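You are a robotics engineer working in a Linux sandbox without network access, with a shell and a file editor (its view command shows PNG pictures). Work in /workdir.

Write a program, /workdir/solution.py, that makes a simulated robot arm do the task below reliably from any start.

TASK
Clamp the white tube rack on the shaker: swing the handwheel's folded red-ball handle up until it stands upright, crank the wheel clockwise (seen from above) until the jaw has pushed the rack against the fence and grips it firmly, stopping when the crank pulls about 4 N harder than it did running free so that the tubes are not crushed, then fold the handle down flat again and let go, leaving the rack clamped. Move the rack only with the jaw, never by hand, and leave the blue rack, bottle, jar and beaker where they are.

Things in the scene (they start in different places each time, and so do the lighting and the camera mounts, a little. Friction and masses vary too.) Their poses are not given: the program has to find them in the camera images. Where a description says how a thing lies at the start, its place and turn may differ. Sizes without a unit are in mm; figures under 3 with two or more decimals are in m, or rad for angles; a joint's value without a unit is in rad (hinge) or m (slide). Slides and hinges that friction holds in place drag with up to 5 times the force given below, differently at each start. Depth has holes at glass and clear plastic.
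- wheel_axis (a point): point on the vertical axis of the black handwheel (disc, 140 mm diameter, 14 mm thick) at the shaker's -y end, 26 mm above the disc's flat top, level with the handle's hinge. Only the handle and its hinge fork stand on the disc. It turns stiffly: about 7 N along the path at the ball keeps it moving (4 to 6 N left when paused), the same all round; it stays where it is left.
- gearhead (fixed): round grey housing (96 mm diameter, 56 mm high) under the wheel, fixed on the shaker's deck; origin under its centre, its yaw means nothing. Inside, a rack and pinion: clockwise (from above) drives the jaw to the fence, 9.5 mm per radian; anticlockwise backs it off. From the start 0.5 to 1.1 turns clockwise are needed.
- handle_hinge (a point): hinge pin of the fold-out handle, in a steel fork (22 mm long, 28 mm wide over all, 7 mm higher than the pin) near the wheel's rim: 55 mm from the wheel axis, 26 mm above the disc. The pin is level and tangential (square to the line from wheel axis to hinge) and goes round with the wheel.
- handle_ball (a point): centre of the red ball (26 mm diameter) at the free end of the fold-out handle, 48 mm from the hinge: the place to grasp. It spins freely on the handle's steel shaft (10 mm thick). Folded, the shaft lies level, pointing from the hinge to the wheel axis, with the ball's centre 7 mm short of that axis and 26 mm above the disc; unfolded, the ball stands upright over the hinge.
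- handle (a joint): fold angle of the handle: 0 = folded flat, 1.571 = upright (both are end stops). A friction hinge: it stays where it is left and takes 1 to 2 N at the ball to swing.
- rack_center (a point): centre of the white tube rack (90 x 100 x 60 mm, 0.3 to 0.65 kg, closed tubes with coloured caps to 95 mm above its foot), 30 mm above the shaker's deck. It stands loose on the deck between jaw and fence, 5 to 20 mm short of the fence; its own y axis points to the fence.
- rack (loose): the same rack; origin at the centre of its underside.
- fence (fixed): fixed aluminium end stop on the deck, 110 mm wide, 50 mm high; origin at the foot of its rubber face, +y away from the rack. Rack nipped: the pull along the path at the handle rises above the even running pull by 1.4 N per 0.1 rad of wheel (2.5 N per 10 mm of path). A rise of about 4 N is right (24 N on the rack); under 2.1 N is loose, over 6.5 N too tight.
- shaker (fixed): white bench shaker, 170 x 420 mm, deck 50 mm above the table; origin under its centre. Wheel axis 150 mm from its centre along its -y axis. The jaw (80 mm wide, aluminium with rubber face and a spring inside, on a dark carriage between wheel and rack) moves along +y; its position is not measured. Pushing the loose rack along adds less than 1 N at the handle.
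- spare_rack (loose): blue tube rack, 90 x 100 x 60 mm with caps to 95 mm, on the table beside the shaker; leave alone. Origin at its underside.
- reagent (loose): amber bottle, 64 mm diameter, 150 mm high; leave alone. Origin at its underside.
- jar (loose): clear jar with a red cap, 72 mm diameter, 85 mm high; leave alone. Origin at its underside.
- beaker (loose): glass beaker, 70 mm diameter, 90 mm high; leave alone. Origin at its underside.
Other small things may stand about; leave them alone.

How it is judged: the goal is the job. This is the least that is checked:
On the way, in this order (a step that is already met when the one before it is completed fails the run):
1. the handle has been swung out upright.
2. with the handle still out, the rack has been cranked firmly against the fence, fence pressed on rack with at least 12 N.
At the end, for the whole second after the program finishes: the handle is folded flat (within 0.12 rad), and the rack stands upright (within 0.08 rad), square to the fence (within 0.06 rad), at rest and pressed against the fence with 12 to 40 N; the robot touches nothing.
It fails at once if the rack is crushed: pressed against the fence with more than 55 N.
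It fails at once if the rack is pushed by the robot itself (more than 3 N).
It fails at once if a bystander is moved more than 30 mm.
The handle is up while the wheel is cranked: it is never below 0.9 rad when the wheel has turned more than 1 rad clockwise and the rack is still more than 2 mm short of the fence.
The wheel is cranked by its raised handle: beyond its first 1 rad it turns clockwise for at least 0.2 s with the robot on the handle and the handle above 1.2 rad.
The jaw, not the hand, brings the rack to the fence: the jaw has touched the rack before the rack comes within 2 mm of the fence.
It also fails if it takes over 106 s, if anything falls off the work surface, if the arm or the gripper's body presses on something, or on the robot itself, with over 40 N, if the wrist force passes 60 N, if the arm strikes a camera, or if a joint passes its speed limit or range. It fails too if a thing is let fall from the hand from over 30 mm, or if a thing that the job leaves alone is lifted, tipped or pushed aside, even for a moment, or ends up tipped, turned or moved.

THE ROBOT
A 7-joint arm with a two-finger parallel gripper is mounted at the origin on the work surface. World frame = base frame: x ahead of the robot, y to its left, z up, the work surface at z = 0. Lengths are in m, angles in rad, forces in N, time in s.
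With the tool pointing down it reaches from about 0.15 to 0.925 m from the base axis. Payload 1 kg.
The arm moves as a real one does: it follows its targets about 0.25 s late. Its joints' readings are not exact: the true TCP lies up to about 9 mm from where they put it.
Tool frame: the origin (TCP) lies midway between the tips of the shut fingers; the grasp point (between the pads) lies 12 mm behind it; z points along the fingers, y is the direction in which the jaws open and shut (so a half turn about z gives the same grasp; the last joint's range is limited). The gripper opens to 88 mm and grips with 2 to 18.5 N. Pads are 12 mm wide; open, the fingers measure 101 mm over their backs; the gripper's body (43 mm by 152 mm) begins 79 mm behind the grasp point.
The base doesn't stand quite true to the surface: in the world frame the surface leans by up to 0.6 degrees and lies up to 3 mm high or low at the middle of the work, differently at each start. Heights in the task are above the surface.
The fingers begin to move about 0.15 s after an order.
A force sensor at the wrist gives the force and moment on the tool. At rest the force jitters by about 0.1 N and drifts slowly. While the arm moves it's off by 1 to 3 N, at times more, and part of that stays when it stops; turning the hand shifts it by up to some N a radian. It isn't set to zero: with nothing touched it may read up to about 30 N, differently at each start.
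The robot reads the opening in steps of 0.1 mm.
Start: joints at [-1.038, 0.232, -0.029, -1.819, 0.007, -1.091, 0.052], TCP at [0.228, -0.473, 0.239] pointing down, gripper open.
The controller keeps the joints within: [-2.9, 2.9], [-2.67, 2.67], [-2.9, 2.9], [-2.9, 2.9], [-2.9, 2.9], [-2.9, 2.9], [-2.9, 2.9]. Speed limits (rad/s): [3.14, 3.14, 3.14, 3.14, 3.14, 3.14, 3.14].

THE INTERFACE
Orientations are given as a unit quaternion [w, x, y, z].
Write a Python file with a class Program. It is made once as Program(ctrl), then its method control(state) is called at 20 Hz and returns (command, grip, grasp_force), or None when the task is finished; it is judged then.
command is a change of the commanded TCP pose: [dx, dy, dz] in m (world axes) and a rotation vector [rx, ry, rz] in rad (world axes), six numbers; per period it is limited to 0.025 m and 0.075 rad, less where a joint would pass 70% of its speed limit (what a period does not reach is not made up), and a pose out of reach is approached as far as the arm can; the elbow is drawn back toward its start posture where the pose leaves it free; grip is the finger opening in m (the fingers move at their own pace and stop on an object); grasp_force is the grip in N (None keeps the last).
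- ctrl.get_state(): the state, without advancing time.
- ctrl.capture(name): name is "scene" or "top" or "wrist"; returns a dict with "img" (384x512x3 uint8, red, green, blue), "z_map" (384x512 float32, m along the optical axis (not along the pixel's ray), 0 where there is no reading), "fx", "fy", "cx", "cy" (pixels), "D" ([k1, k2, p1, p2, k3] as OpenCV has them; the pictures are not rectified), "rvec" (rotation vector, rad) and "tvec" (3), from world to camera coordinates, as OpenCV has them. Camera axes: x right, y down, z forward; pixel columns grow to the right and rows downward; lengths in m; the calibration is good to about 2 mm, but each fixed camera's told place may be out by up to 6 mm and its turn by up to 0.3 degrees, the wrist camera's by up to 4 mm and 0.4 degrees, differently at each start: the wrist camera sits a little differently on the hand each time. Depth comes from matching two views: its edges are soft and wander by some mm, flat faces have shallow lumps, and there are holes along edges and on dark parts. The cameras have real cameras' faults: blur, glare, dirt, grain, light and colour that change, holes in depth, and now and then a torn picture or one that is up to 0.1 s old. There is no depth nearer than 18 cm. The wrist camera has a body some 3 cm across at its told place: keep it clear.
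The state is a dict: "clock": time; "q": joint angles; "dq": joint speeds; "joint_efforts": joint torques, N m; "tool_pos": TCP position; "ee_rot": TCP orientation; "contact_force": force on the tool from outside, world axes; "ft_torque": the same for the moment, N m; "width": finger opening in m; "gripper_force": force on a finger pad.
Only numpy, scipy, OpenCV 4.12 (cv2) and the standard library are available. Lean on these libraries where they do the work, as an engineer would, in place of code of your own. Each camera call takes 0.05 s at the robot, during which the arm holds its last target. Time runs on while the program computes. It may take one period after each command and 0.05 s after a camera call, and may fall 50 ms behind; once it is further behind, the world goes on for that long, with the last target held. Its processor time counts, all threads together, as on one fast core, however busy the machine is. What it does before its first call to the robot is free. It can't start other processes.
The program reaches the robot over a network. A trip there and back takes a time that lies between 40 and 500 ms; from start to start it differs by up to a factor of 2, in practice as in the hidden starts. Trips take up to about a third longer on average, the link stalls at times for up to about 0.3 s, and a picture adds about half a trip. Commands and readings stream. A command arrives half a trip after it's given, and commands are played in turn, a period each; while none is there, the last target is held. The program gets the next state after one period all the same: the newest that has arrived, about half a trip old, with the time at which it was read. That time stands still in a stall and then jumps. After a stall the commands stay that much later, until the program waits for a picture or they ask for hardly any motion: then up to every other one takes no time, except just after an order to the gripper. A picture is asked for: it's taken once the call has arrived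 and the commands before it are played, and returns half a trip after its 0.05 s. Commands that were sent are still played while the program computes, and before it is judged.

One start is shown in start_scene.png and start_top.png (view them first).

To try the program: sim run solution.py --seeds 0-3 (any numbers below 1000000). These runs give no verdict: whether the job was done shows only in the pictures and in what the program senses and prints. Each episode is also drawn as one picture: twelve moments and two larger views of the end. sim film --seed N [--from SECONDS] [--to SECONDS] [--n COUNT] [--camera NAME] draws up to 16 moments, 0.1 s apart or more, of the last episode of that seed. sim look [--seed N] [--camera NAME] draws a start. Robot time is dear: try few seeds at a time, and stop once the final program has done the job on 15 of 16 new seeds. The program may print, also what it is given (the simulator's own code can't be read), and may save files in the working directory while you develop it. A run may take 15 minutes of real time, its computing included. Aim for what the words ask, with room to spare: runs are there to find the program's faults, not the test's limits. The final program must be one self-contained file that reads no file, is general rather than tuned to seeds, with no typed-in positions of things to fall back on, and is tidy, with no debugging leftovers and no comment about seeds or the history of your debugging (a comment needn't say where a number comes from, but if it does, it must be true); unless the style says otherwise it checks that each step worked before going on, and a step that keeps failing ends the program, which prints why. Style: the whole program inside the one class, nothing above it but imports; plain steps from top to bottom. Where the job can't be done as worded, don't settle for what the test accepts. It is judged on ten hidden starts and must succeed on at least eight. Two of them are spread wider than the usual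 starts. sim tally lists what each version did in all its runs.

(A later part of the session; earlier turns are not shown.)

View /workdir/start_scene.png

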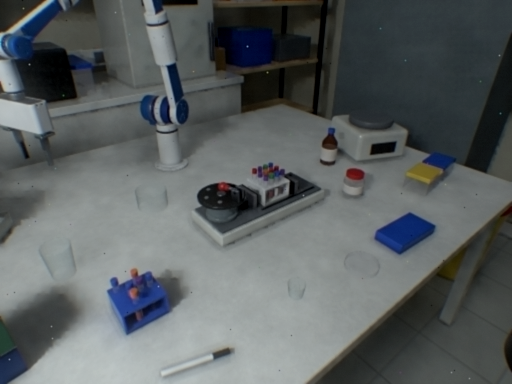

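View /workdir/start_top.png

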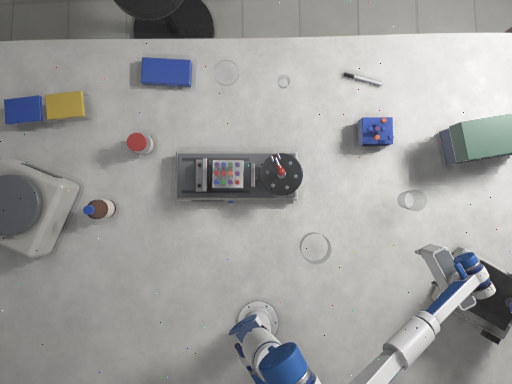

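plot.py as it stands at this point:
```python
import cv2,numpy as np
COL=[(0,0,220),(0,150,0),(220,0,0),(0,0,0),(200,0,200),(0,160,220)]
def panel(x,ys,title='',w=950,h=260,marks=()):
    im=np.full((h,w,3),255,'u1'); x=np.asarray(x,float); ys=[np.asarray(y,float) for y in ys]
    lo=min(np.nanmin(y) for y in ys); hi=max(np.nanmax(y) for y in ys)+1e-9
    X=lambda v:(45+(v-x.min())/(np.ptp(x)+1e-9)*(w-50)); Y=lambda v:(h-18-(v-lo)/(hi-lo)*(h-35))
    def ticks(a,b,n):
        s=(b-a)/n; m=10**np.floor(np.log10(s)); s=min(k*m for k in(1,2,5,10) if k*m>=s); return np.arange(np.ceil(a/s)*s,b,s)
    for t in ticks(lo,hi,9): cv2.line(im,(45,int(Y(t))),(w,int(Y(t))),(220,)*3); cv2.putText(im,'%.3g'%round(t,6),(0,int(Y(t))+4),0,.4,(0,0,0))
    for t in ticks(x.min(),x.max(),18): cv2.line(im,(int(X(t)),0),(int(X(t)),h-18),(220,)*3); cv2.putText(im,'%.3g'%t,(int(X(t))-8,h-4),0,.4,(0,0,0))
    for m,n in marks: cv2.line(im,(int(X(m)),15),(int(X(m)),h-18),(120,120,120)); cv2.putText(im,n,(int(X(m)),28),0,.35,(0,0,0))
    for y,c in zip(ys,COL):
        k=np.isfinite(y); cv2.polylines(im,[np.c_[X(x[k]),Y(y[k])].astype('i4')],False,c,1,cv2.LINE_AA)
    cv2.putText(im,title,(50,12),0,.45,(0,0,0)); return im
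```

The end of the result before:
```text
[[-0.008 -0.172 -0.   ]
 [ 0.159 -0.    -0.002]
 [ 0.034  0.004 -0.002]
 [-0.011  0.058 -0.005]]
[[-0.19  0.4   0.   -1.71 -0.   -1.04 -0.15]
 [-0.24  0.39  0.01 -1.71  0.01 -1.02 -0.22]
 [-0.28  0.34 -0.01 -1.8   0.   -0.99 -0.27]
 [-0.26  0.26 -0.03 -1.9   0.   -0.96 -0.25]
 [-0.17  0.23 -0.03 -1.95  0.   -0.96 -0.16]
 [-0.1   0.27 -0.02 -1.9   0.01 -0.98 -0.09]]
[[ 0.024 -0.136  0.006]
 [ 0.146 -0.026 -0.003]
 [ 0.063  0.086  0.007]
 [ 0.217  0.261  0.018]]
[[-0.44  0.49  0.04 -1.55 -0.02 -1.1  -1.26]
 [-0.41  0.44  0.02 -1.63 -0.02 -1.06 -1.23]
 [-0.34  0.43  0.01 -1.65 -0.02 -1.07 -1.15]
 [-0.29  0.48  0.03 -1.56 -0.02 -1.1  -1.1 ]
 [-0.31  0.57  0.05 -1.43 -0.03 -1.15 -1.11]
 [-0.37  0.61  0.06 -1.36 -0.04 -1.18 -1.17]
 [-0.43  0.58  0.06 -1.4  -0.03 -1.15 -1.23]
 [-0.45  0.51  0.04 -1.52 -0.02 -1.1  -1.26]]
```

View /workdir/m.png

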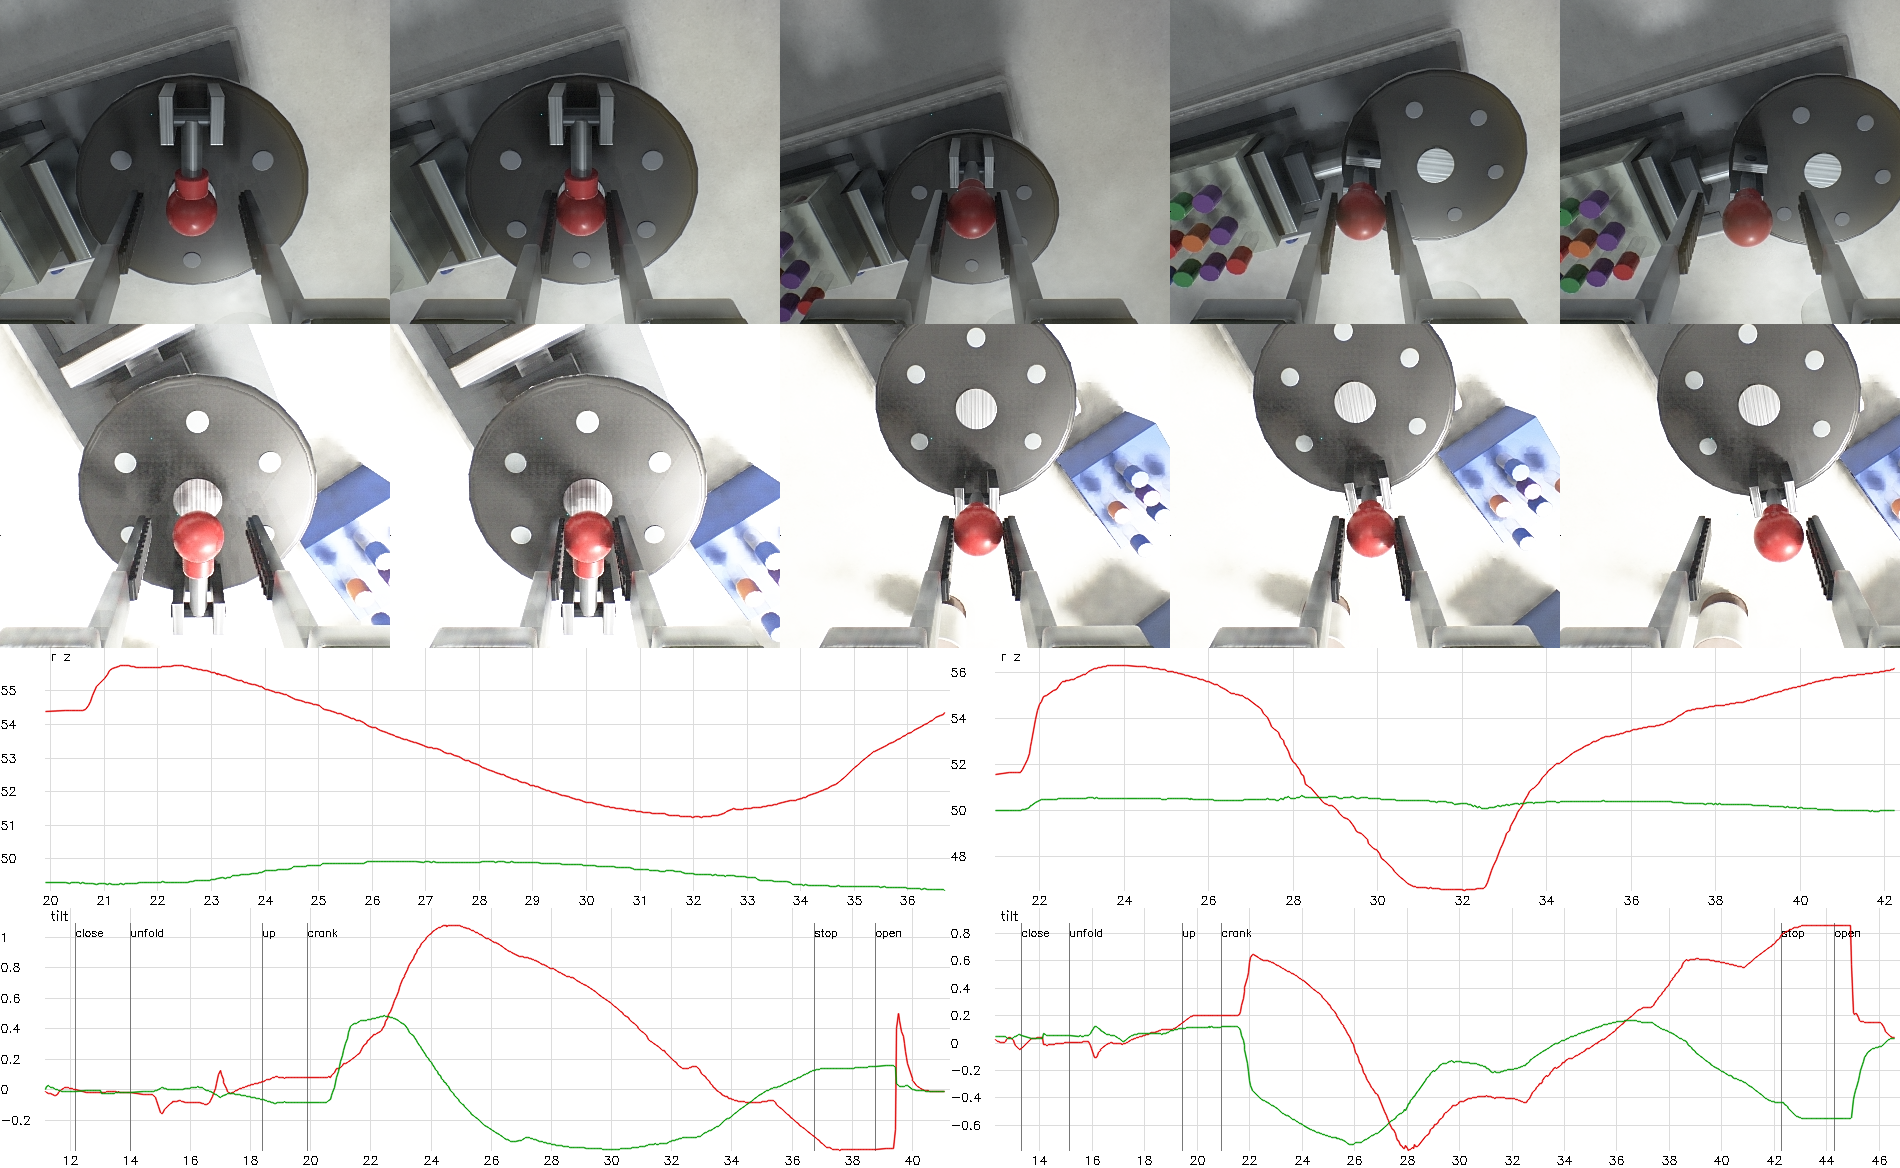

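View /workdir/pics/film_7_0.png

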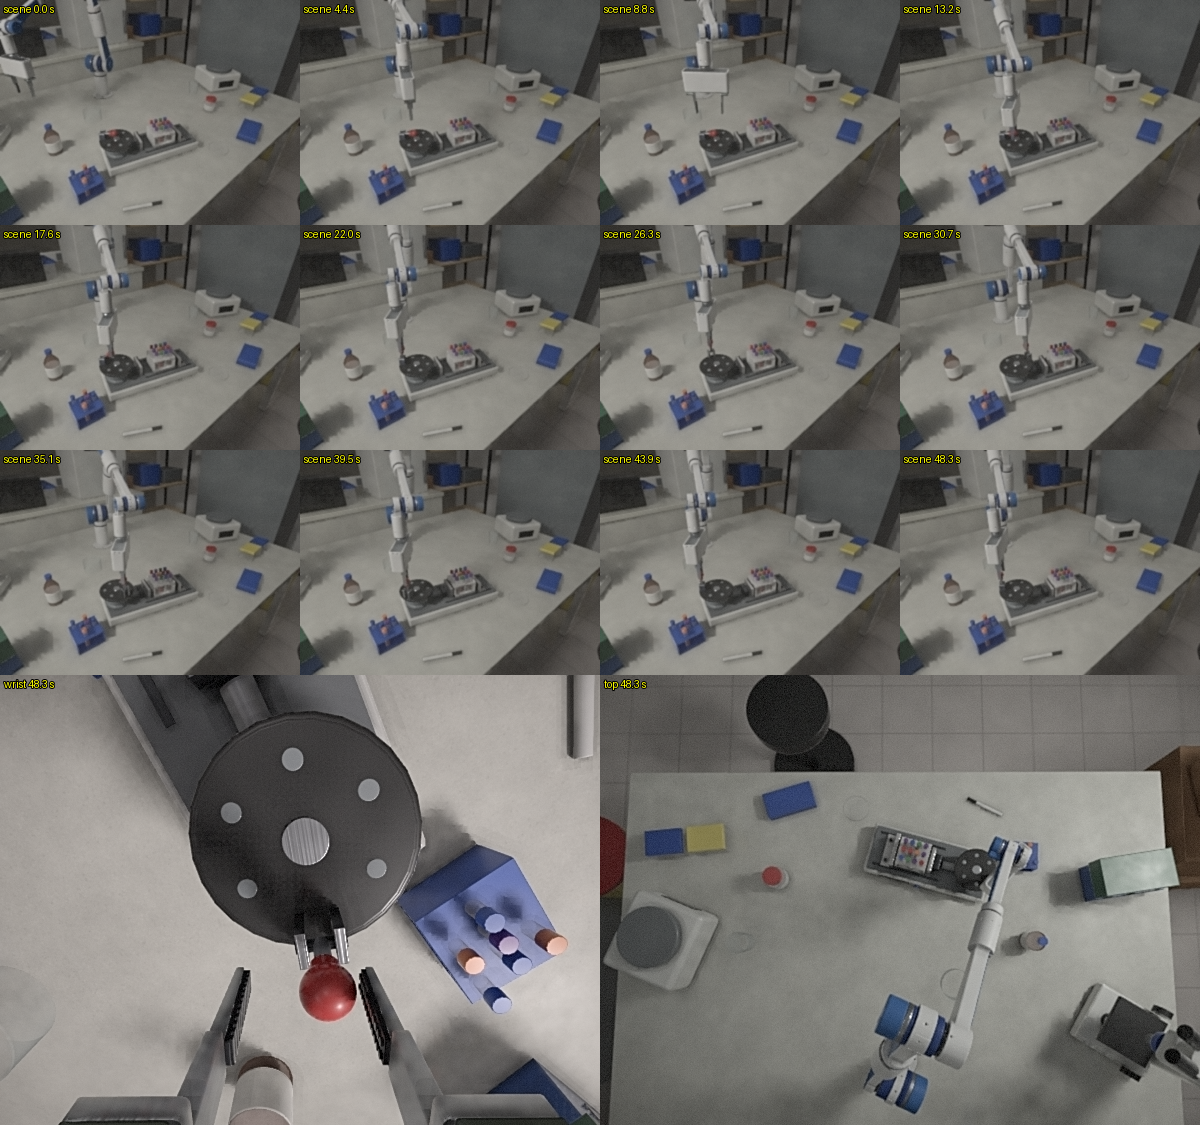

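```bash
cd /workdir; cat > a4.py <<'E'
import pickle,glob,sys
from plot import *
cols=[]
for f in sys.argv[1:]:
    log,pics,info=pickle.load(open(f,'rb'))
    i0=[l['tag'] for l in log].index('pre'); L=log[i0:]
    g=lambda k:np.array([l[k] for l in L]); t=g('clock'); tag=g('tag')
    F=g('contact_force'); F-=F[tag=='pre'][-5:].mean(0);M=g('ft_torque'); M-=M[tag=='pre'][-5:].mean(0)
    p=g('tool_pos'); a=np.arctan2(p[:,1],p[:,0]); cm=g('cmd')
    k=tag=='unfold'
    d=min(np.arange(0,1.5,.02),key=lambda d:np.std(np.interp(t-d,t,cm[:,2])[k]-p[k,2])); print(d,np.diff(t).max())
    e=(np.array([np.interp(t-d,t,c) for c in cm.T]).T-p)*1e3
    A=lambda v:[v[:,0]*np.cos(a)+v[:,1]*np.sin(a),-v[:,0]*np.sin(a)+v[:,1]*np.cos(a),v[:,2]]
    mk=[(t[i],tag[i]) for i in range(1,len(t)) if tag[i]!=tag[i-1]]
    E=A(e);FF=A(F); 
    q=p-info['c']; th=np.unwrap(np.arctan2(q[:,1],q[:,0])); k=(tag=='crank')|(tag=='stop'); 
    tq=(q[:,0]*F[:,1]-q[:,1]*F[:,0])/.055; tm=(q[:,0]*M[:,0]+q[:,1]*M[:,1])/.055/.182
    cols.append(np.vstack([panel(t,[E[i],-FF[i]],n+' defl mm, -F',marks=mk) for i,n in enumerate(('rho','phi','z'))]+[panel(th[k][0]-th[k],[tq[k],tm[k]],'pull',h=400)]))
cv2.imwrite('m.png',np.hstack(cols))
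E
python3 a4.py d2_*
```

View /workdir/m.png

```text
0.54 0.4167000000000005
0.54 0.4084000000000003
```

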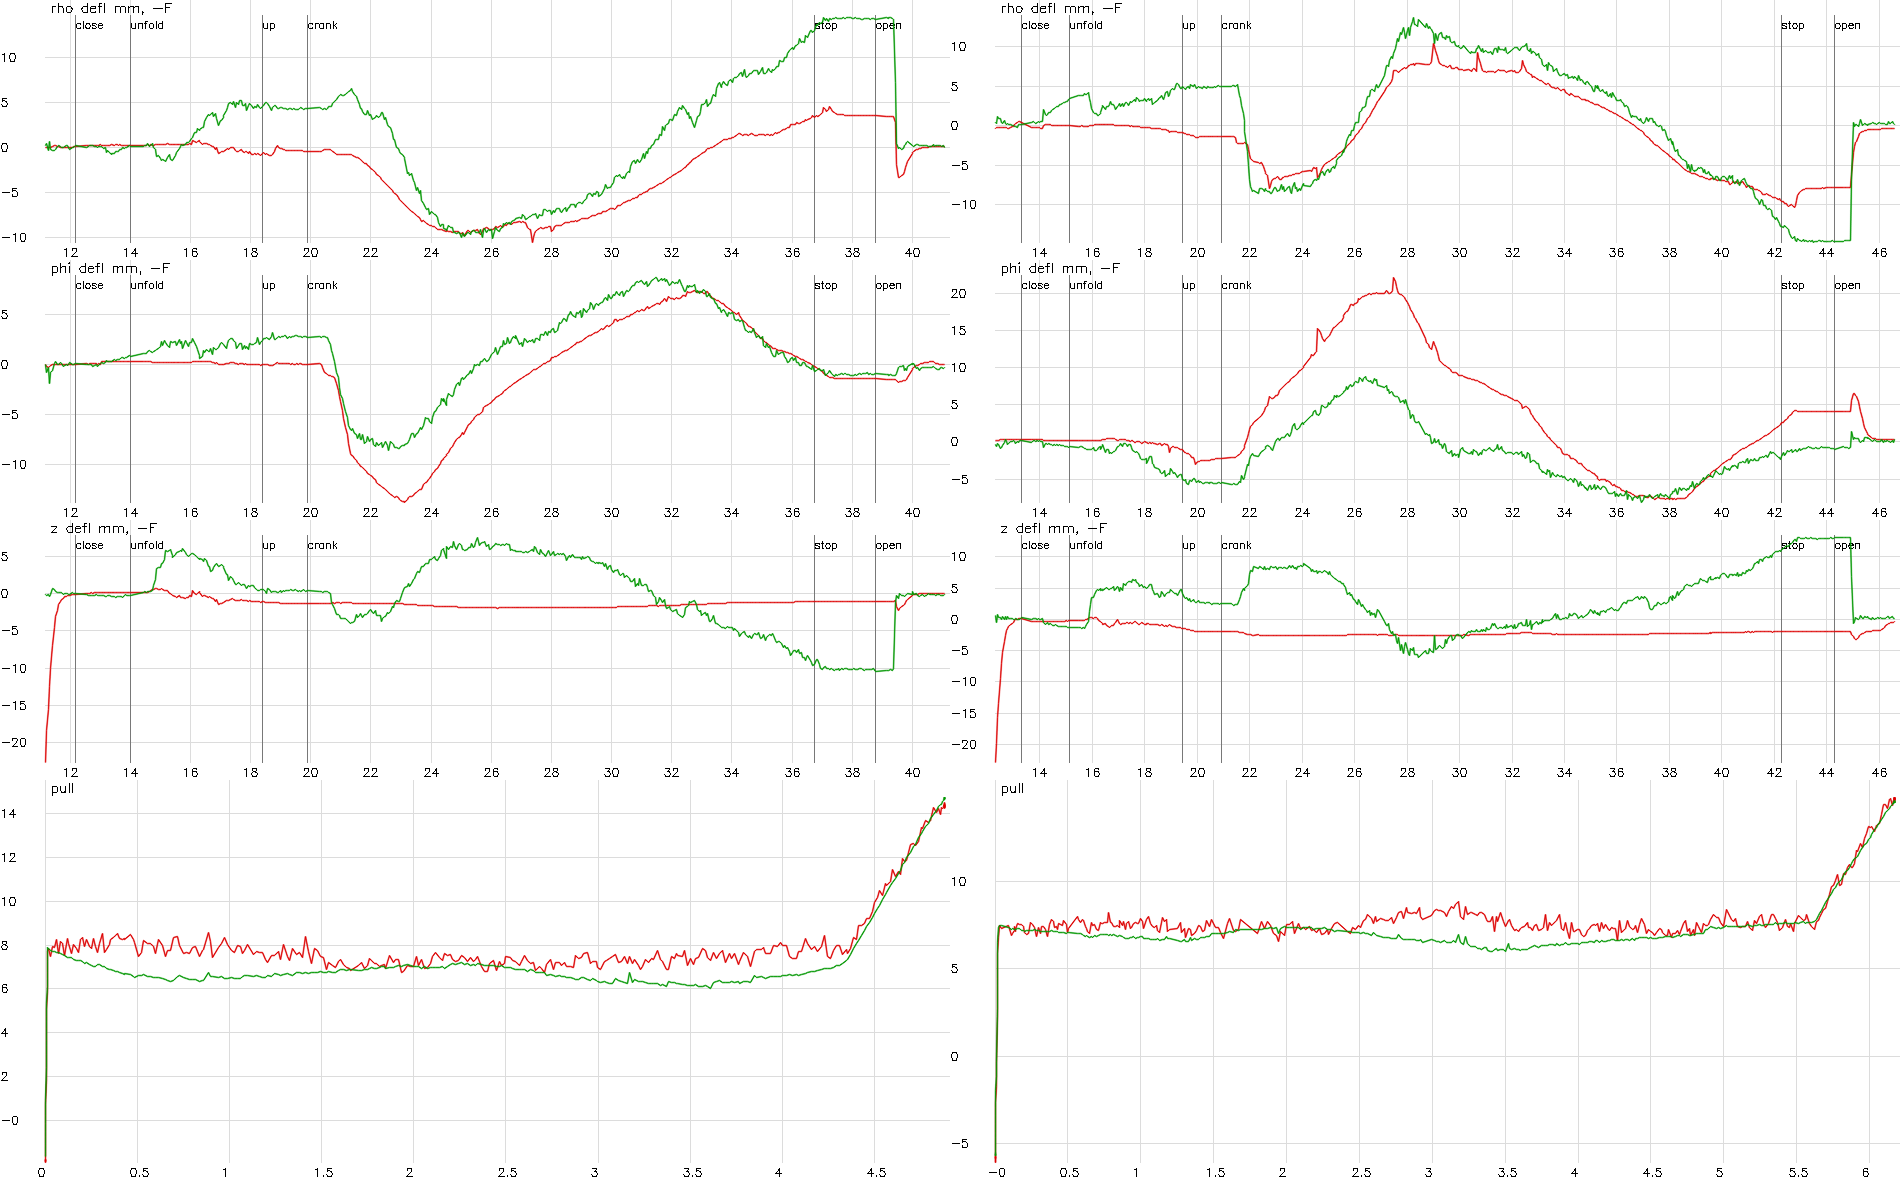

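```bash
cd /workdir; cat > solution.py <<'E'
from collections import deque

import cv2
import numpy as np
from scipy.optimize import least_squares
from scipy.spatial.transform import Rotation


class Program:
    """Clamps the tube rack: raises the handle, cranks until the rack is nipped, folds the handle.

    The steps are generators that yield one command a period; job() lists them in order.
    "angle" is the bearing of the hinge from the wheel axis (clockwise lowers it), and
    "fold" is the handle's angle (0 is flat).
    """

    DT = 0.05
    TRIES = 3
    DEADLINE = 100.0

    DISC_HEIGHT = 0.120         # nominal, above the table: deck + gearhead + disc
    HINGE_RADIUS = 0.055
    HINGE_HEIGHT = 0.026        # above the disc
    HANDLE_LENGTH = 0.048
    BALL_RADIUS = 0.013
    DOT_CIRCLE = 0.046          # five bright dots and the hinge divide the disc into sixths
    FLAT, UPRIGHT = 0.0, np.pi / 2

    GRIP_FORCE = 18.5
    WIDE, AJAR = 0.088, 0.055
    GRASP_DEPTH = 0.014         # ball centre behind the fingertips
    SENSOR_LEVER = 0.180        # ball centre from the wrist sensor
    VIEW_HEIGHT = 0.085         # fingertips above the ball while looking
    FORCE_LIMIT = 35.0

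    NIP_ONSET, NIP_RISE = 1.5, 4.0      # pull above the running pull
    NIP_SLOPE = 14.0                    # N per rad of wheel

    class Failure(Exception):
        """A step did not work."""

    def __init__(self, ctrl):
        self.ctrl = ctrl
        self.state = ctrl.get_state()
        self.fresh = True
        self.wrenches = deque(maxlen=4)
        self.tare = np.zeros(6)
        self.target = np.array(self.state["tool_pos"])
        self.rotation = self.tool_rotation()
        self.yaw = self.bearing(self.rotation.apply([1, 0, 0]))
        self.grip = self.WIDE
        self.axis = None            # wheel axis at the height of the hinge
        self.angle, self.fold = 0.0, self.FLAT
        self.give = np.zeros(3)     # how far the target has given way to the handle
        self.pulls = []             # (angle, pull) while cranking
        self.steps = self.run()

    def control(self, state):
        self.fresh = state["clock"] > self.state["clock"]
        self.state = state
        if self.fresh:
            self.wrenches.append(np.r_[state["contact_force"], state["ft_torque"]])
        return next(self.steps, None)

    # ------------------------------------------------------------------ the job

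    def run(self):
        try:
            yield from self.job()
        except self.Failure as why:
            print("Stopped:", why)
            if self.grip == 0:
                yield from self.open_and_rise()

    def job(self):
        yield from self.retry("finding the wheel", self.find_wheel)
        yield from self.retry("measuring the wheel", self.measure_wheel)
        yield from self.retry("raising the handle", self.raise_handle)
        rise, nip_angle = yield from self.retry("cranking", self.crank)
        yield from self.retry("folding the handle", self.fold_handle)
        rise += self.NIP_SLOPE * (nip_angle - self.angle)
        if not 2.1 < rise < 6.5:
            raise self.Failure(f"the clamp ended loose or too tight ({rise:.1f} N of extra pull)")
        print(f"Rack clamped with {rise:.1f} N of extra pull, handle folded to {self.fold:.2f} rad.")

    def retry(self, name, step):
        for _ in range(self.TRIES):
            try:
                return (yield from step())
            except self.Failure as why:
                print(f"{name}: {why}")
            if self.state["clock"] > self.DEADLINE:
                raise self.Failure(f"no time left for {name}")
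            if self.grip == 0:
                yield from self.let_go()
        raise self.Failure(f"{name} keeps failing")

    def find_wheel(self):
        """Place the wheel roughly, from a fixed camera."""
        yield from self.hold(0.1)
        for camera in ("top", "scene"):
            ball = self.spot_ball_on_disc(self.ctrl.capture(camera))
            if ball is not None:
                self.axis = np.r_[ball, self.DISC_HEIGHT + self.HINGE_HEIGHT]
                return
        raise self.Failure("no red ball on a black disc in sight")

    def measure_wheel(self):
        """Look from two hand yaws: the camera's mounting error turns with the hand and drops out."""
        above = self.axis + [0, 0, self.VIEW_HEIGHT + 0.02]
        rows, centres, heights = [], [], []
        for turn in (-1.0, 1.0):
            yield from self.move(above, self.bearing(self.axis) + turn)
            centre, self.angle, self.fold = yield from self.look()
            c, s = np.cos(self.yaw), np.sin(self.yaw)
            rows += [[1, 0, c, -s], [0, 1, s, c]]
            centres += list(centre[:2])
            heights.append(centre[2])
        solution = np.linalg.solve(rows, centres)
        if np.linalg.norm(solution[2:]) > 0.012:
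            raise self.Failure("the two views disagree")
        self.axis = np.r_[solution[:2], np.mean(heights)]

    def raise_handle(self):
        yield from self.take_ball()
        yield from self.swing(self.UPRIGHT)

    def crank(self):
        """Turn clockwise until the pull has risen by NIP_RISE; returns that rise and the angle.

        The hand keeps its yaw, which keeps the force sensor's zero; the ball spins on its shaft.
        """
        if self.grip > 0:
            yield from self.raise_handle()
        start = lead = self.angle
        rise = 0.0
        while rise < self.NIP_RISE - 0.3:       # the commands under way add the rest
            turned = self.pulls[0][0] - self.angle if self.pulls else 0.0
            if turned > 3.2 * np.pi:
                raise self.Failure("the jaw never met resistance")
            if self.angle - lead > 1.0:
                raise self.Failure("the wheel is stuck")
            speed = 0.05 if rise > self.NIP_ONSET else 0.2 if turned > 2.0 else 0.3
            lead -= speed * self.DT * self.fresh
            yield from self.guide(lead, self.UPRIGHT, wanted=[None, -2.0, 0.0])
            if self.fold < 1.25:
                raise self.Failure("the handle has sagged")
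            if self.fresh and start - self.angle > 0.1:
                self.pulls.append((self.angle, self.pull()))
            rise = self.pull_rise()
        for _ in range(20):
            yield from self.guide(lead, self.UPRIGHT, wanted=[None, None, None])
        return self.pull_rise(), self.angle

    def fold_handle(self):
        yield from self.take_ball()
        yield from self.swing(self.FLAT)
        yield from self.let_go()
        yield from self.inspect_handle()
        if self.fold > 0.07:
            raise self.Failure(f"the handle still stands at {self.fold:.2f} rad")

    # ------------------------------------------------------------------ working the handle

    def inspect_handle(self):
        """Hover over the ball and update the wheel's angle and the handle's fold from the camera."""
        yield from self.move(self.ball_at(self.angle, self.fold) + [0, 0, self.VIEW_HEIGHT],
                             self.grasp_yaw(), opening=self.WIDE)
        _, self.angle, self.fold = yield from self.look()

    def take_ball(self):
        """Grasp from above with the jaws along the hinge pin, so that the ball can pivot in them."""
        if self.grip == 0:
            yield from self.let_go()
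        yield from self.inspect_handle()
        grasp = self.ball_at(self.angle, self.fold) - [0, 0, self.GRASP_DEPTH]
        yield from self.move(grasp + [0, 0, 0.04], self.grasp_yaw(), opening=self.AJAR, settle=False)
        yield from self.move(grasp, self.yaw, speed=0.06)
        yield from self.hold(0.3)
        self.tare = np.mean(self.wrenches, axis=0)
        self.give = np.zeros(3)
        self.grip = 0.0
        yield from self.wait_for(lambda: self.state["gripper_force"] > 0.5 * self.GRIP_FORCE, 2.5)
        self.check_grasp()

    def swing(self, stop):
        """Swing the handle until it meets the given end stop."""
        angle, lead = self.angle, self.fold
        sense = 1.0 if stop == self.UPRIGHT else -1.0
        # A clamped wheel unwinds more easily than it tightens, so folding leans clockwise.
        wanted = [0.0 if stop == self.UPRIGHT else 1.0, None, 0.0]
        drags = []
        while True:
            left = sense * (stop - self.fold)
            drag = -sense * self.handle_frame(self.angle, self.fold)[1] @ self.wrench()[:3]
            if left > 0.12 or not drags:
                drags.append(drag)
            elif left < -0.06 or drag > max(np.median(drags[-20:]), 0.0) + 3.0:
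                return
            if sense * (lead - self.fold) > 0.7:
                raise self.Failure("the handle is stuck")
            lead += sense * np.clip(0.6 * left, 0.07, 0.4) * self.DT * self.fresh
            yield from self.guide(angle, lead, wanted)

    def let_go(self):
        """Take the load off the arm first, or it would spring on and knock the handle."""
        yield from self.move(np.array(self.state["tool_pos"]), self.yaw, speed=0.02, settle=False)
        yield from self.hold(0.7)
        for _ in range(40):
            force = self.wrench()[:3]
            if np.linalg.norm(force) < 2.5:
                break
            yield self.command(self.target + [4e-4, 4e-4, 2e-4] * force * self.DT * self.fresh)
        yield from self.open_and_rise()

    def open_and_rise(self):
        self.grip = self.AJAR
        yield from self.wait_for(lambda: self.state["width"] > self.AJAR - 0.01, 2.0)
        yield from self.move(self.target + [0, 0, 0.045], self.yaw, speed=0.1, settle=False)

    def guide(self, angle, fold, wanted):
        """One period of leading the held ball toward (angle, fold).

        Along each axis of the handle's frame for which a force on the hand is wanted,
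        the target slowly gives way until that force is felt.
        """
        frame = self.handle_frame(self.angle, self.fold)
        excess = np.nan_to_num(frame @ self.wrench()[:3] - np.array(wanted, dtype=float))
        gain = frame ** 2 @ [6e-4, 6e-4, 2e-4]      # m/s per N; the arm is stiffest upward
        self.give = np.clip(self.give + gain * excess * self.DT * self.fresh, -0.015, 0.015)
        ball = self.ball_at(angle, fold) + self.give @ self.handle_frame(angle, fold)
        yield self.command(ball - [0, 0, self.GRASP_DEPTH])
        self.check_grasp()
        offset = self.held_ball() - self.axis
        if self.fold > 1.0:                         # nearer the axis its bearing means little
            self.angle += self.wrap(self.bearing(offset) - self.angle)
        self.fold = self.fold_of(offset, self.angle)

    def check_grasp(self):
        if abs(self.state["width"] - 2 * self.BALL_RADIUS) > 0.004:
            raise self.Failure("the ball is not between the fingers")
        if np.linalg.norm(self.wrench()[:3]) > self.FORCE_LIMIT:
            raise self.Failure("too much force on the hand")
        if self.state["clock"] > self.DEADLINE:
            raise self.Failure("out of time")

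    def wrench(self):
        return np.mean(self.wrenches, axis=0) - self.tare

    def pull(self):
        """Pull along the path at the handle: the mean of what the wrist's force and moment say."""
        force, moment = np.split(self.wrench(), 2)
        force = (force + np.cross([0, 0, 1], moment) / self.SENSOR_LEVER) / 2
        return np.cross(self.held_ball() - self.axis, force)[2] / self.HINGE_RADIUS

    def pull_rise(self):
        """Pull above the running pull, taken from far enough back to lie before the nip."""
        running = [pull for angle, pull in self.pulls if 0.4 < angle - self.angle < 0.9]
        return self.pull() - np.median(running) if len(running) > 5 else 0.0

    # ------------------------------------------------------------------ geometry

    def handle_frame(self, angle, fold):
        """Rows: along the hinge pin (anticlockwise), the way the ball unfolds, along the shaft."""
        out, up = np.array([np.cos(angle), np.sin(angle), 0.0]), np.array([0.0, 0.0, 1.0])
        return np.array([np.cross(up, out),
                         np.sin(fold) * out + np.cos(fold) * up,
                         np.sin(fold) * up - np.cos(fold) * out])

    def ball_at(self, angle, fold):
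        hinge = self.axis + self.HINGE_RADIUS * np.array([np.cos(angle), np.sin(angle), 0.0])
        return hinge + self.HANDLE_LENGTH * self.handle_frame(angle, fold)[2]

    def fold_of(self, offset, angle):
        """The fold that puts the ball at this offset from the wheel axis."""
        return np.arctan2(offset[2], self.HINGE_RADIUS - offset[:2] @ [np.cos(angle), np.sin(angle)])

    def held_ball(self):
        return self.state["tool_pos"] - self.tool_rotation().apply([0, 0, self.GRASP_DEPTH])

    def grasp_yaw(self):
        """Of the two yaws along the handle, the one nearer the middle of the last joint's range."""
        middle = self.bearing(self.axis)
        return middle + self.wrap(2 * (self.angle - middle)) / 2

    def tool_rotation(self):
        return Rotation.from_quat(np.roll(self.state["ee_rot"], -1))

    @staticmethod
    def bearing(vector):
        return np.arctan2(vector[..., 1], vector[..., 0])

    @staticmethod
    def wrap(angle):
        return (angle + np.pi) % (2 * np.pi) - np.pi

    # ------------------------------------------------------------------ moving

    def command(self, target):
        """The command that takes the hand, pointing down at self.yaw, to the target."""
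        rotation = Rotation.from_euler("xz", [np.pi, self.yaw])
        change = np.r_[target - self.target, (rotation * self.rotation.inv()).as_rotvec()]
        self.target, self.rotation = target, rotation
        return change, self.grip, self.GRIP_FORCE

    def move(self, target, yaw, speed=0.25, opening=None, settle=True):
        if opening is not None:
            self.grip = opening
        start, start_yaw = self.target, self.yaw
        seconds = 1.5 * max(np.linalg.norm(target - start) / speed, abs(yaw - start_yaw) / 1.4, 0.3)
        for u in np.linspace(0, 1, int(seconds / self.DT) + 2)[1:]:
            share = u * u * (3 - 2 * u)
            self.yaw = start_yaw + share * (yaw - start_yaw)
            yield self.command(start + share * (target - start))
        if settle and not (yield from self.wait_for(self.arrived, 2.5)):
            raise self.Failure("the arm did not reach its target")

    def arrived(self):
        return (np.linalg.norm(self.state["tool_pos"] - self.target) < 0.004
                and np.abs(self.state["dq"]).max() < 0.015)

    def hold(self, seconds):
        for _ in range(round(seconds / self.DT)):
            yield self.command(self.target)

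    def wait_for(self, condition, seconds):
        for _ in range(round(seconds / self.DT)):
            yield self.command(self.target)
            if condition():
                return True
        return False

    # ------------------------------------------------------------------ seeing

    def look(self):
        """The wheel's centre (at hinge height), its angle and the handle's fold, from the wrist."""
        for _ in range(self.TRIES):
            seen = self.read_wheel(self.ctrl.capture("wrist"))
            yield from self.hold(0.1)
            if seen is not None:
                return seen
        raise self.Failure("the wrist camera cannot make out the wheel")

    def spot_ball_on_disc(self, shot):
        """The xy of the red blob that best sits on a dark raised disc, or None."""
        eye, rays, points = self.unproject(shot)
        on_disc, on_ball = (eye[:2] + rays[..., :2] * (height - eye[2]) / rays[..., 2:]
                            for height in (self.DISC_HEIGHT, self.DISC_HEIGHT + self.HINGE_HEIGHT))
        grey = shot["img"].max(axis=2)
        height = points[..., 2] - self.DISC_HEIGHT
        like_disc = (grey < 0.7 * np.median(grey)) & ~(np.abs(height) > 0.02)   # a depth hole passes
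        count, labels, stats, _ = cv2.connectedComponentsWithStats(self.red(shot).astype(np.uint8))
        best, best_score = None, 0.45
        for label in range(1, count):
            if stats[label, cv2.CC_STAT_AREA] < 8:
                continue
            ball = on_ball[labels == label].mean(axis=0)
            radius = np.linalg.norm(on_disc - ball, axis=2)
            inside, outside = (radius > 0.025) & (radius < 0.055), (radius > 0.085) & (radius < 0.1)
            if inside.any() and outside.any():
                score = like_disc[inside].mean() * (height[outside] < -0.02).mean()
                if score > best_score:
                    best, best_score = ball, score
        return best

    def read_wheel(self, shot):
        """See look(); None if the picture does not show the wheel as it must be."""
        points = self.unproject(shot)[2]
        offset = points - self.axis
        radius = np.linalg.norm(offset[..., :2], axis=2)
        disc = points[(radius < 0.055) & (np.abs(offset[..., 2] + self.HINGE_HEIGHT) < 0.018)]
        red = points[self.red(shot) & (radius < 0.085) & (offset[..., 2] > -0.015)]
        if len(disc) < 500 or len(red) < 100:
            return None
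        disc_height = np.median(disc[:, 2])

        dots = self.find_dots(shot, disc_height)

        def off_circle(xy):
            return np.linalg.norm(dots - xy, axis=1) - self.DOT_CIRCLE

        if len(dots) < 3:
            return None
        xy = least_squares(off_circle, self.axis[:2], loss="soft_l1", f_scale=0.001).x
        xy = least_squares(off_circle, xy, loss="cauchy", f_scale=0.001).x
        bearings = self.bearing(dots - xy)[np.abs(off_circle(xy)) < 0.0015]
        sixths = np.exp(6j * bearings).sum()
        if abs(sixths) < max(2.8, 0.9 * len(bearings)):
            return None
        centre = np.r_[xy, disc_height + self.HINGE_HEIGHT]

        ball = least_squares(lambda c: np.linalg.norm(red - c, axis=1) - self.BALL_RADIUS,
                             np.median(red, axis=0) - [0, 0, 0.01], loss="cauchy", f_scale=0.001).x
        ball -= centre
        rough = self.bearing(ball)
        angle = rough + self.wrap(np.angle(sixths) - 6 * rough) / 6
        if np.abs(self.wrap(bearings - angle)).min() < 0.5:     # no dot lies under the hinge
            return None
        fold = np.clip(self.fold_of(ball, angle), self.FLAT, self.UPRIGHT)
        if np.linalg.norm(self.ball_at(angle, fold) - self.axis - ball) > 0.006:
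            return None
        return centre, self.angle + self.wrap(angle - self.angle), fold

    def find_dots(self, shot, height):
        """The xy of bright round spots in a plan view of the disc, drawn at 1 mm a pixel."""
        span = np.arange(-85, 86) * 0.001
        grid = np.dstack(np.meshgrid(self.axis[0] + span, self.axis[1] + span, [height]))
        pixels = cv2.projectPoints(grid.reshape(-1, 3), shot["rvec"], shot["tvec"],
                                   self.intrinsics(shot), shot["D"])[0]
        plan = cv2.remap(shot["img"].min(axis=2).astype(np.float32),
                         pixels.reshape(len(span), -1, 2).astype(np.float32), None, cv2.INTER_LINEAR)
        dot = (np.hypot(*np.indices((21, 21)) - 10) < 5.5).astype(np.float32)
        match = cv2.matchTemplate(plan, cv2.GaussianBlur(dot, (0, 0), 0.7), cv2.TM_CCOEFF_NORMED)
        peaks = (match > 0.75) & (match == cv2.dilate(match, np.ones((9, 9))))
        return grid[10:-10, 10:-10, :2][peaks]

    def unproject(self, shot):
        """The camera's place, and each pixel's ray and point (NaN without depth), in the world."""
        depth = np.where(shot["z_map"] > 0, shot["z_map"], np.nan)
        pixels = np.dstack(np.indices(depth.shape, dtype=np.float32)[::-1])
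        flat = cv2.undistortPoints(pixels.reshape(-1, 1, 2), self.intrinsics(shot), shot["D"])
        rotation = cv2.Rodrigues(shot["rvec"])[0]
        rays = np.dstack([flat.reshape(pixels.shape), np.ones(depth.shape)]) @ rotation
        eye = -rotation.T @ shot["tvec"]
        return eye, rays, eye + rays * depth[..., None]

    @staticmethod
    def intrinsics(shot):
        return np.array([[shot["fx"], 0, shot["cx"]], [0, shot["fy"], shot["cy"]], [0, 0, 1]])

    @staticmethod
    def red(shot):
        image = shot["img"].astype(np.float32)
        return image[..., 0] > 1.4 * image[..., 1:].max(axis=2) + 10
E
cat > v2.py <<'E'
import pickle,glob,numpy as np
from solution import Program
np.set_printoptions(precision=4,suppress=True)
class C:
    def get_state(s): return dict(tool_pos=np.zeros(3),ee_rot=np.array([0,1.,0,0]))
P=Program(C())
for f in sorted(glob.glob('d0_*')):
    d=pickle.load(open(f,'rb')); print(P.spot_ball_on_disc(d['top']),P.spot_ball_on_disc(d['scene']))
for f in sorted(glob.glob('d1_*')):
    log,p=pickle.load(open(f,'rb')); P.axis=np.r_[P.spot_ball_on_disc(p[0][0]),.146]; print(P.axis)
    for c,st in p[1:]: print(P.read_wheel(c))
E
python3 v2.py
cat > devtail.py <<'E'

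import pickle, time
Base=Program
class Rec:
    def __init__(s,c,o): s.c=c; s.o=o
    def get_state(s): return s.c.get_state()
    def capture(s,n):
        r=s.c.capture(n); s.o.pics.append((n,r,s.o.state['clock'],None if s.o.axis is None else s.o.axis.copy())); return r
class Program(Base):
    def __init__(s,ctrl):
        s.pics=[]; s.log=[]; super().__init__(Rec(ctrl,s))
    def read_wheel(s,shot):
        r=super().read_wheel(shot)
        print('  t=%.1f look'%s.state['clock'], None if r is None else (np.round(r[0]*1e3,1),'angle %.3f (was %.3f) fold %.3f (was %.3f)'%(r[1],s.angle,r[2],s.fold))); return r
    def crank(s):
        r=yield from super().crank(); print('  t=%.1f nip rise %.2f angle %.3f turned %.2f'%(s.state['clock'],*r,s.pulls[0][0]-r[1]+.1)); return r
    def control(s,st):
        r=super().control(st); g=s.steps; names=[]
        while g is not None and hasattr(g,'gi_code'): names.append(g.gi_code.co_name); g=g.gi_yieldfrom
        tag=[n for n in names if n in('crank','swing','let_go','take_ball','inspect_handle','measure_wheel')]
        if s.axis is not None and s.wrenches:
            s.log.append(dict(st,tag=tag[-1] if tag else '',cmd=s.target,w=s.wrench(),angle=s.angle,fold=s.fold,give=s.give.copy(),pull=s.pull(),ball=s.held_ball()-s.axis,grip=s.grip,fr=s.handle_frame(s.angle,s.fold)))
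        if r is None:
            n='r_%d.pkl'%(s.axis[0]*1e3*1000+abs(s.axis[1])*1e3); print('  ',n); pickle.dump((s.log,s.pics),open(n,'wb'))
        return r
E
cat > a5.py <<'E'
import pickle,sys
from plot import *
cols=[]
for f in sys.argv[1:]:
    log,pics=pickle.load(open(f,'rb')); L=[l for l in log if l['clock']>10]
    g=lambda k:np.array([l[k] for l in L]); t=g('clock'); tag=g('tag'); held=g('grip')==0
    mk=[(t[i],tag[i][:5]) for i in range(1,len(t)) if tag[i]!=tag[i-1]]
    w=g('w'); Ff=np.einsum('nij,nj->ni',g('fr'),w[:,:3]); Ff[~held]=np.nan; k=tag=='crank'; b=g('ball')
    pf=np.cross(b,w[:,:3])[:,2]/.055; a=g('angle'); W=1900//(len(sys.argv)-1)
    cols.append(np.vstack([panel(t,Ff.T,f+' F pin,swing,shaft',marks=mk,w=W,h=330),panel(t,g('give').T*1e3,'give',marks=mk,w=W,h=200),panel(t,[g('fold'),g('width')*20],'fold',marks=mk,w=W),panel(a[k][0]-a[k],[pf[k],2*g('pull')[k]-pf[k],g('pull')[k]],'pull F,M,mean',w=W,h=330)]))
cv2.imwrite('m.png',np.hstack(cols))
E
```

```text
[ 0.5314 -0.1347] [ 0.5363 -0.1495]
[ 0.6156 -0.2663] [ 0.601  -0.2647]
[ 0.6234 -0.0631  0.146 ]
(array([ 0.6074, -0.0611,  0.1523]), np.float64(0.597283348911454), np.float64(0.0))
(array([ 0.6071, -0.0633,  0.1524]), np.float64(0.5976841389809109), np.float64(0.0))
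(array([ 0.6087, -0.0656,  0.1524]), np.float64(0.5952402679953641), np.float64(0.0))
(array([ 0.6087, -0.0656,  0.152 ]), np.float64(0.5952402679953641), np.float64(0.0))
[ 0.6156 -0.2663  0.146 ]
(array([ 0.622 , -0.2504,  0.1547]), np.float64(-2.277714465209165), np.float64(0.0))
(array([ 0.6199, -0.252 ,  0.1549]), np.float64(-2.2776163451319813), np.float64(0.0))
(array([ 0.6205, -0.2549,  0.1549]), np.float64(-2.284136048286386), np.float64(0.0))
(array([ 0.6206, -0.255 ,  0.1548]), np.float64(-2.2795912499058613), np.float64(0.0))
[ 0.5314 -0.1347  0.146 ]
(array([ 0.5299, -0.1359,  0.152 ]), np.float64(-0.03452190781211106), np.float64(0.0))
(array([ 0.5262, -0.1351,  0.152 ]), np.float64(-0.03323490230331361), np.float64(0.0))
(array([ 0.5238, -0.1378,  0.152 ]), np.float64(-0.030093952079347286), np.float64(0.0))
(array([ 0.5238, -0.1378,  0.1519]), np.float64(-0.030093952079347286), np.float64(0.0))
```

```bash
cd /workdir; sed 's/        fold = np.clip(self.fold_of(ball, angle).*/        print("raw",self.fold_of(ball,angle),ball*1e3,np.hypot(*ball[:2])*1e3,self.wrap(rough-angle))\n&/' solution.py > s_dbg.py; sed 's/from solution/from s_dbg/' v2.py | python3 - | grep raw
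cat solution.py devtail.py > dev.py; sim run dev.py --seeds 2-3; python3 a5.py r_*
```

View /workdir/m.png

```text
raw -0.01033624416177279 [ 6.3998  4.3497 -0.4885] 7.738022086562312 -0.0003404034681082635
raw -0.00950731155301976 [ 5.6976  4.348  -0.4549] 7.167153665393578 0.054168854786309506
raw -0.010749732721025368 [ 5.926   4.3826 -0.5121] 7.370511635055532 0.041548137044145506
raw -0.013801058463977289 [ 5.7783  4.5164 -0.6581] 7.333950736251813 0.06819451358252371
raw -0.004393101816069262 [-5.4631 -6.1874 -0.2054] 8.254010472850267 -0.016392708670223133
raw -0.003283103746044732 [-4.9447 -6.3382 -0.1542] 8.038780385811098 0.044306848032098944
raw -0.002552530108952379 [-5.1821 -5.6587 -0.1208] 7.673027026968684 -0.02812385432477882
raw -0.0039499669864262845 [-4.7343 -5.6201 -0.1882] 7.348432711376659 0.008740280605567197
raw -0.004693218818092117 [ 8.0517 -0.3695 -0.2203] 8.06018156580108 -0.011338150013069814
raw -0.002973487772468769 [ 8.8055 -0.3364 -0.1373] 8.811932847442499 -0.004952540088667412
raw -0.006711161079137056 [ 8.4003 -0.0233 -0.3128] 8.400372710797553 0.02732224065308264
raw -0.003471600885864186 [ 8.461  -0.3308 -0.1615] 8.467427931460472 -0.008983865280767667
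seed 2: ran (19.4 s, 0.38 s of it while the program computed)
  peaks (forces smoothed over 0.04 s; joint_speed as a share of its limit): {'wrist_N': 0.18, 'joint_speed': 0.41}
  printed:
    measuring the wheel: the arm did not reach its target
      t=8.0 look (array([607.6, -60.9, 152.3]), 'angle 0.605 (was 0.000) fold 0.000 (was 0.000)')
    measuring the wheel: the arm did not reach its target
    measuring the wheel: the arm did not reach its target
    Stopped: measuring the wheel keeps failing
       r_622974.pkl
seed 3: ran (17.98 s, 0.46 s of it while the program computed)
  peaks (forces smoothed over 0.04 s; joint_speed as a share of its limit): {'wrist_N': 0.2, 'joint_speed': 0.42}
  printed:
    measuring the wheel: the arm did not reach its target
      t=6.5 look (array([ 634.4, -210.3,  151.1]), 'angle 2.878 (was 0.000) fold 0.000 (was 0.000)')
    measuring the wheel: the arm did not reach its target
    measuring the wheel: the arm did not reach its target
    Stopped: measuring the wheel keeps failing
       r_621469.pkl
seed 2 drawn, picture: /workdir/pics/film_9_2.png
seed 3 drawn, picture: /workdir/pics/film_9_3.png
2 run
/workdir/plot.py:5: RuntimeWarning: All-NaN slice encountered
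  lo=min(np.nanmin(y) for y in ys); hi=max(np.nanmax(y) for y in ys)+1e-9
Traceback (most recent call last):
  File "/workdir/a5.py", line 10, in <module>
    cols.append(np.vstack([panel(t,Ff.T,f+' F pin,swing,shaft',marks=mk,w=W,h=330),panel(t,g('give').T*1e3,'give',marks=mk,w=W,h=200),panel(t,[g('fold'),g('width')*20],'fold',marks=mk,w=W),panel(a[k][0]-a[k],[pf[k],2*g('pull')[k]-pf[k],g('pull')[k]],'pull F,M,mean',w=W,h=330)]))
                           ~~~~~^^^^^^^^^^^^^^^^^^^^^^^^^^^^^^^^^^^^^^^^^^^^^^^^^^
  File "/workdir/plot.py", line 9, in panel
    for t in ticks(lo,hi,9): cv2.line(im,(45,int(Y(t))),(w,int(Y(t))),(220,)*3); cv2.putText(im,'%.3g'%round(t,6),(0,int(Y(t))+4),0,.4,(0,0,0))
             ~~~~~^^^^^^^^^
  File "/workdir/plot.py", line 8, in ticks
    s=(b-a)/n; m=10**np.floor(np.log10(s)); s=min(k*m for k in(1,2,5,10) if k*m>=s); return np.arange(np.ceil(a/s)*s,b,s)
                                              ~~~^^^^^^^^^^^^^^^^^^^^^^^^^^^^^^^^^^
ValueError: min() iterable argument is empty
```

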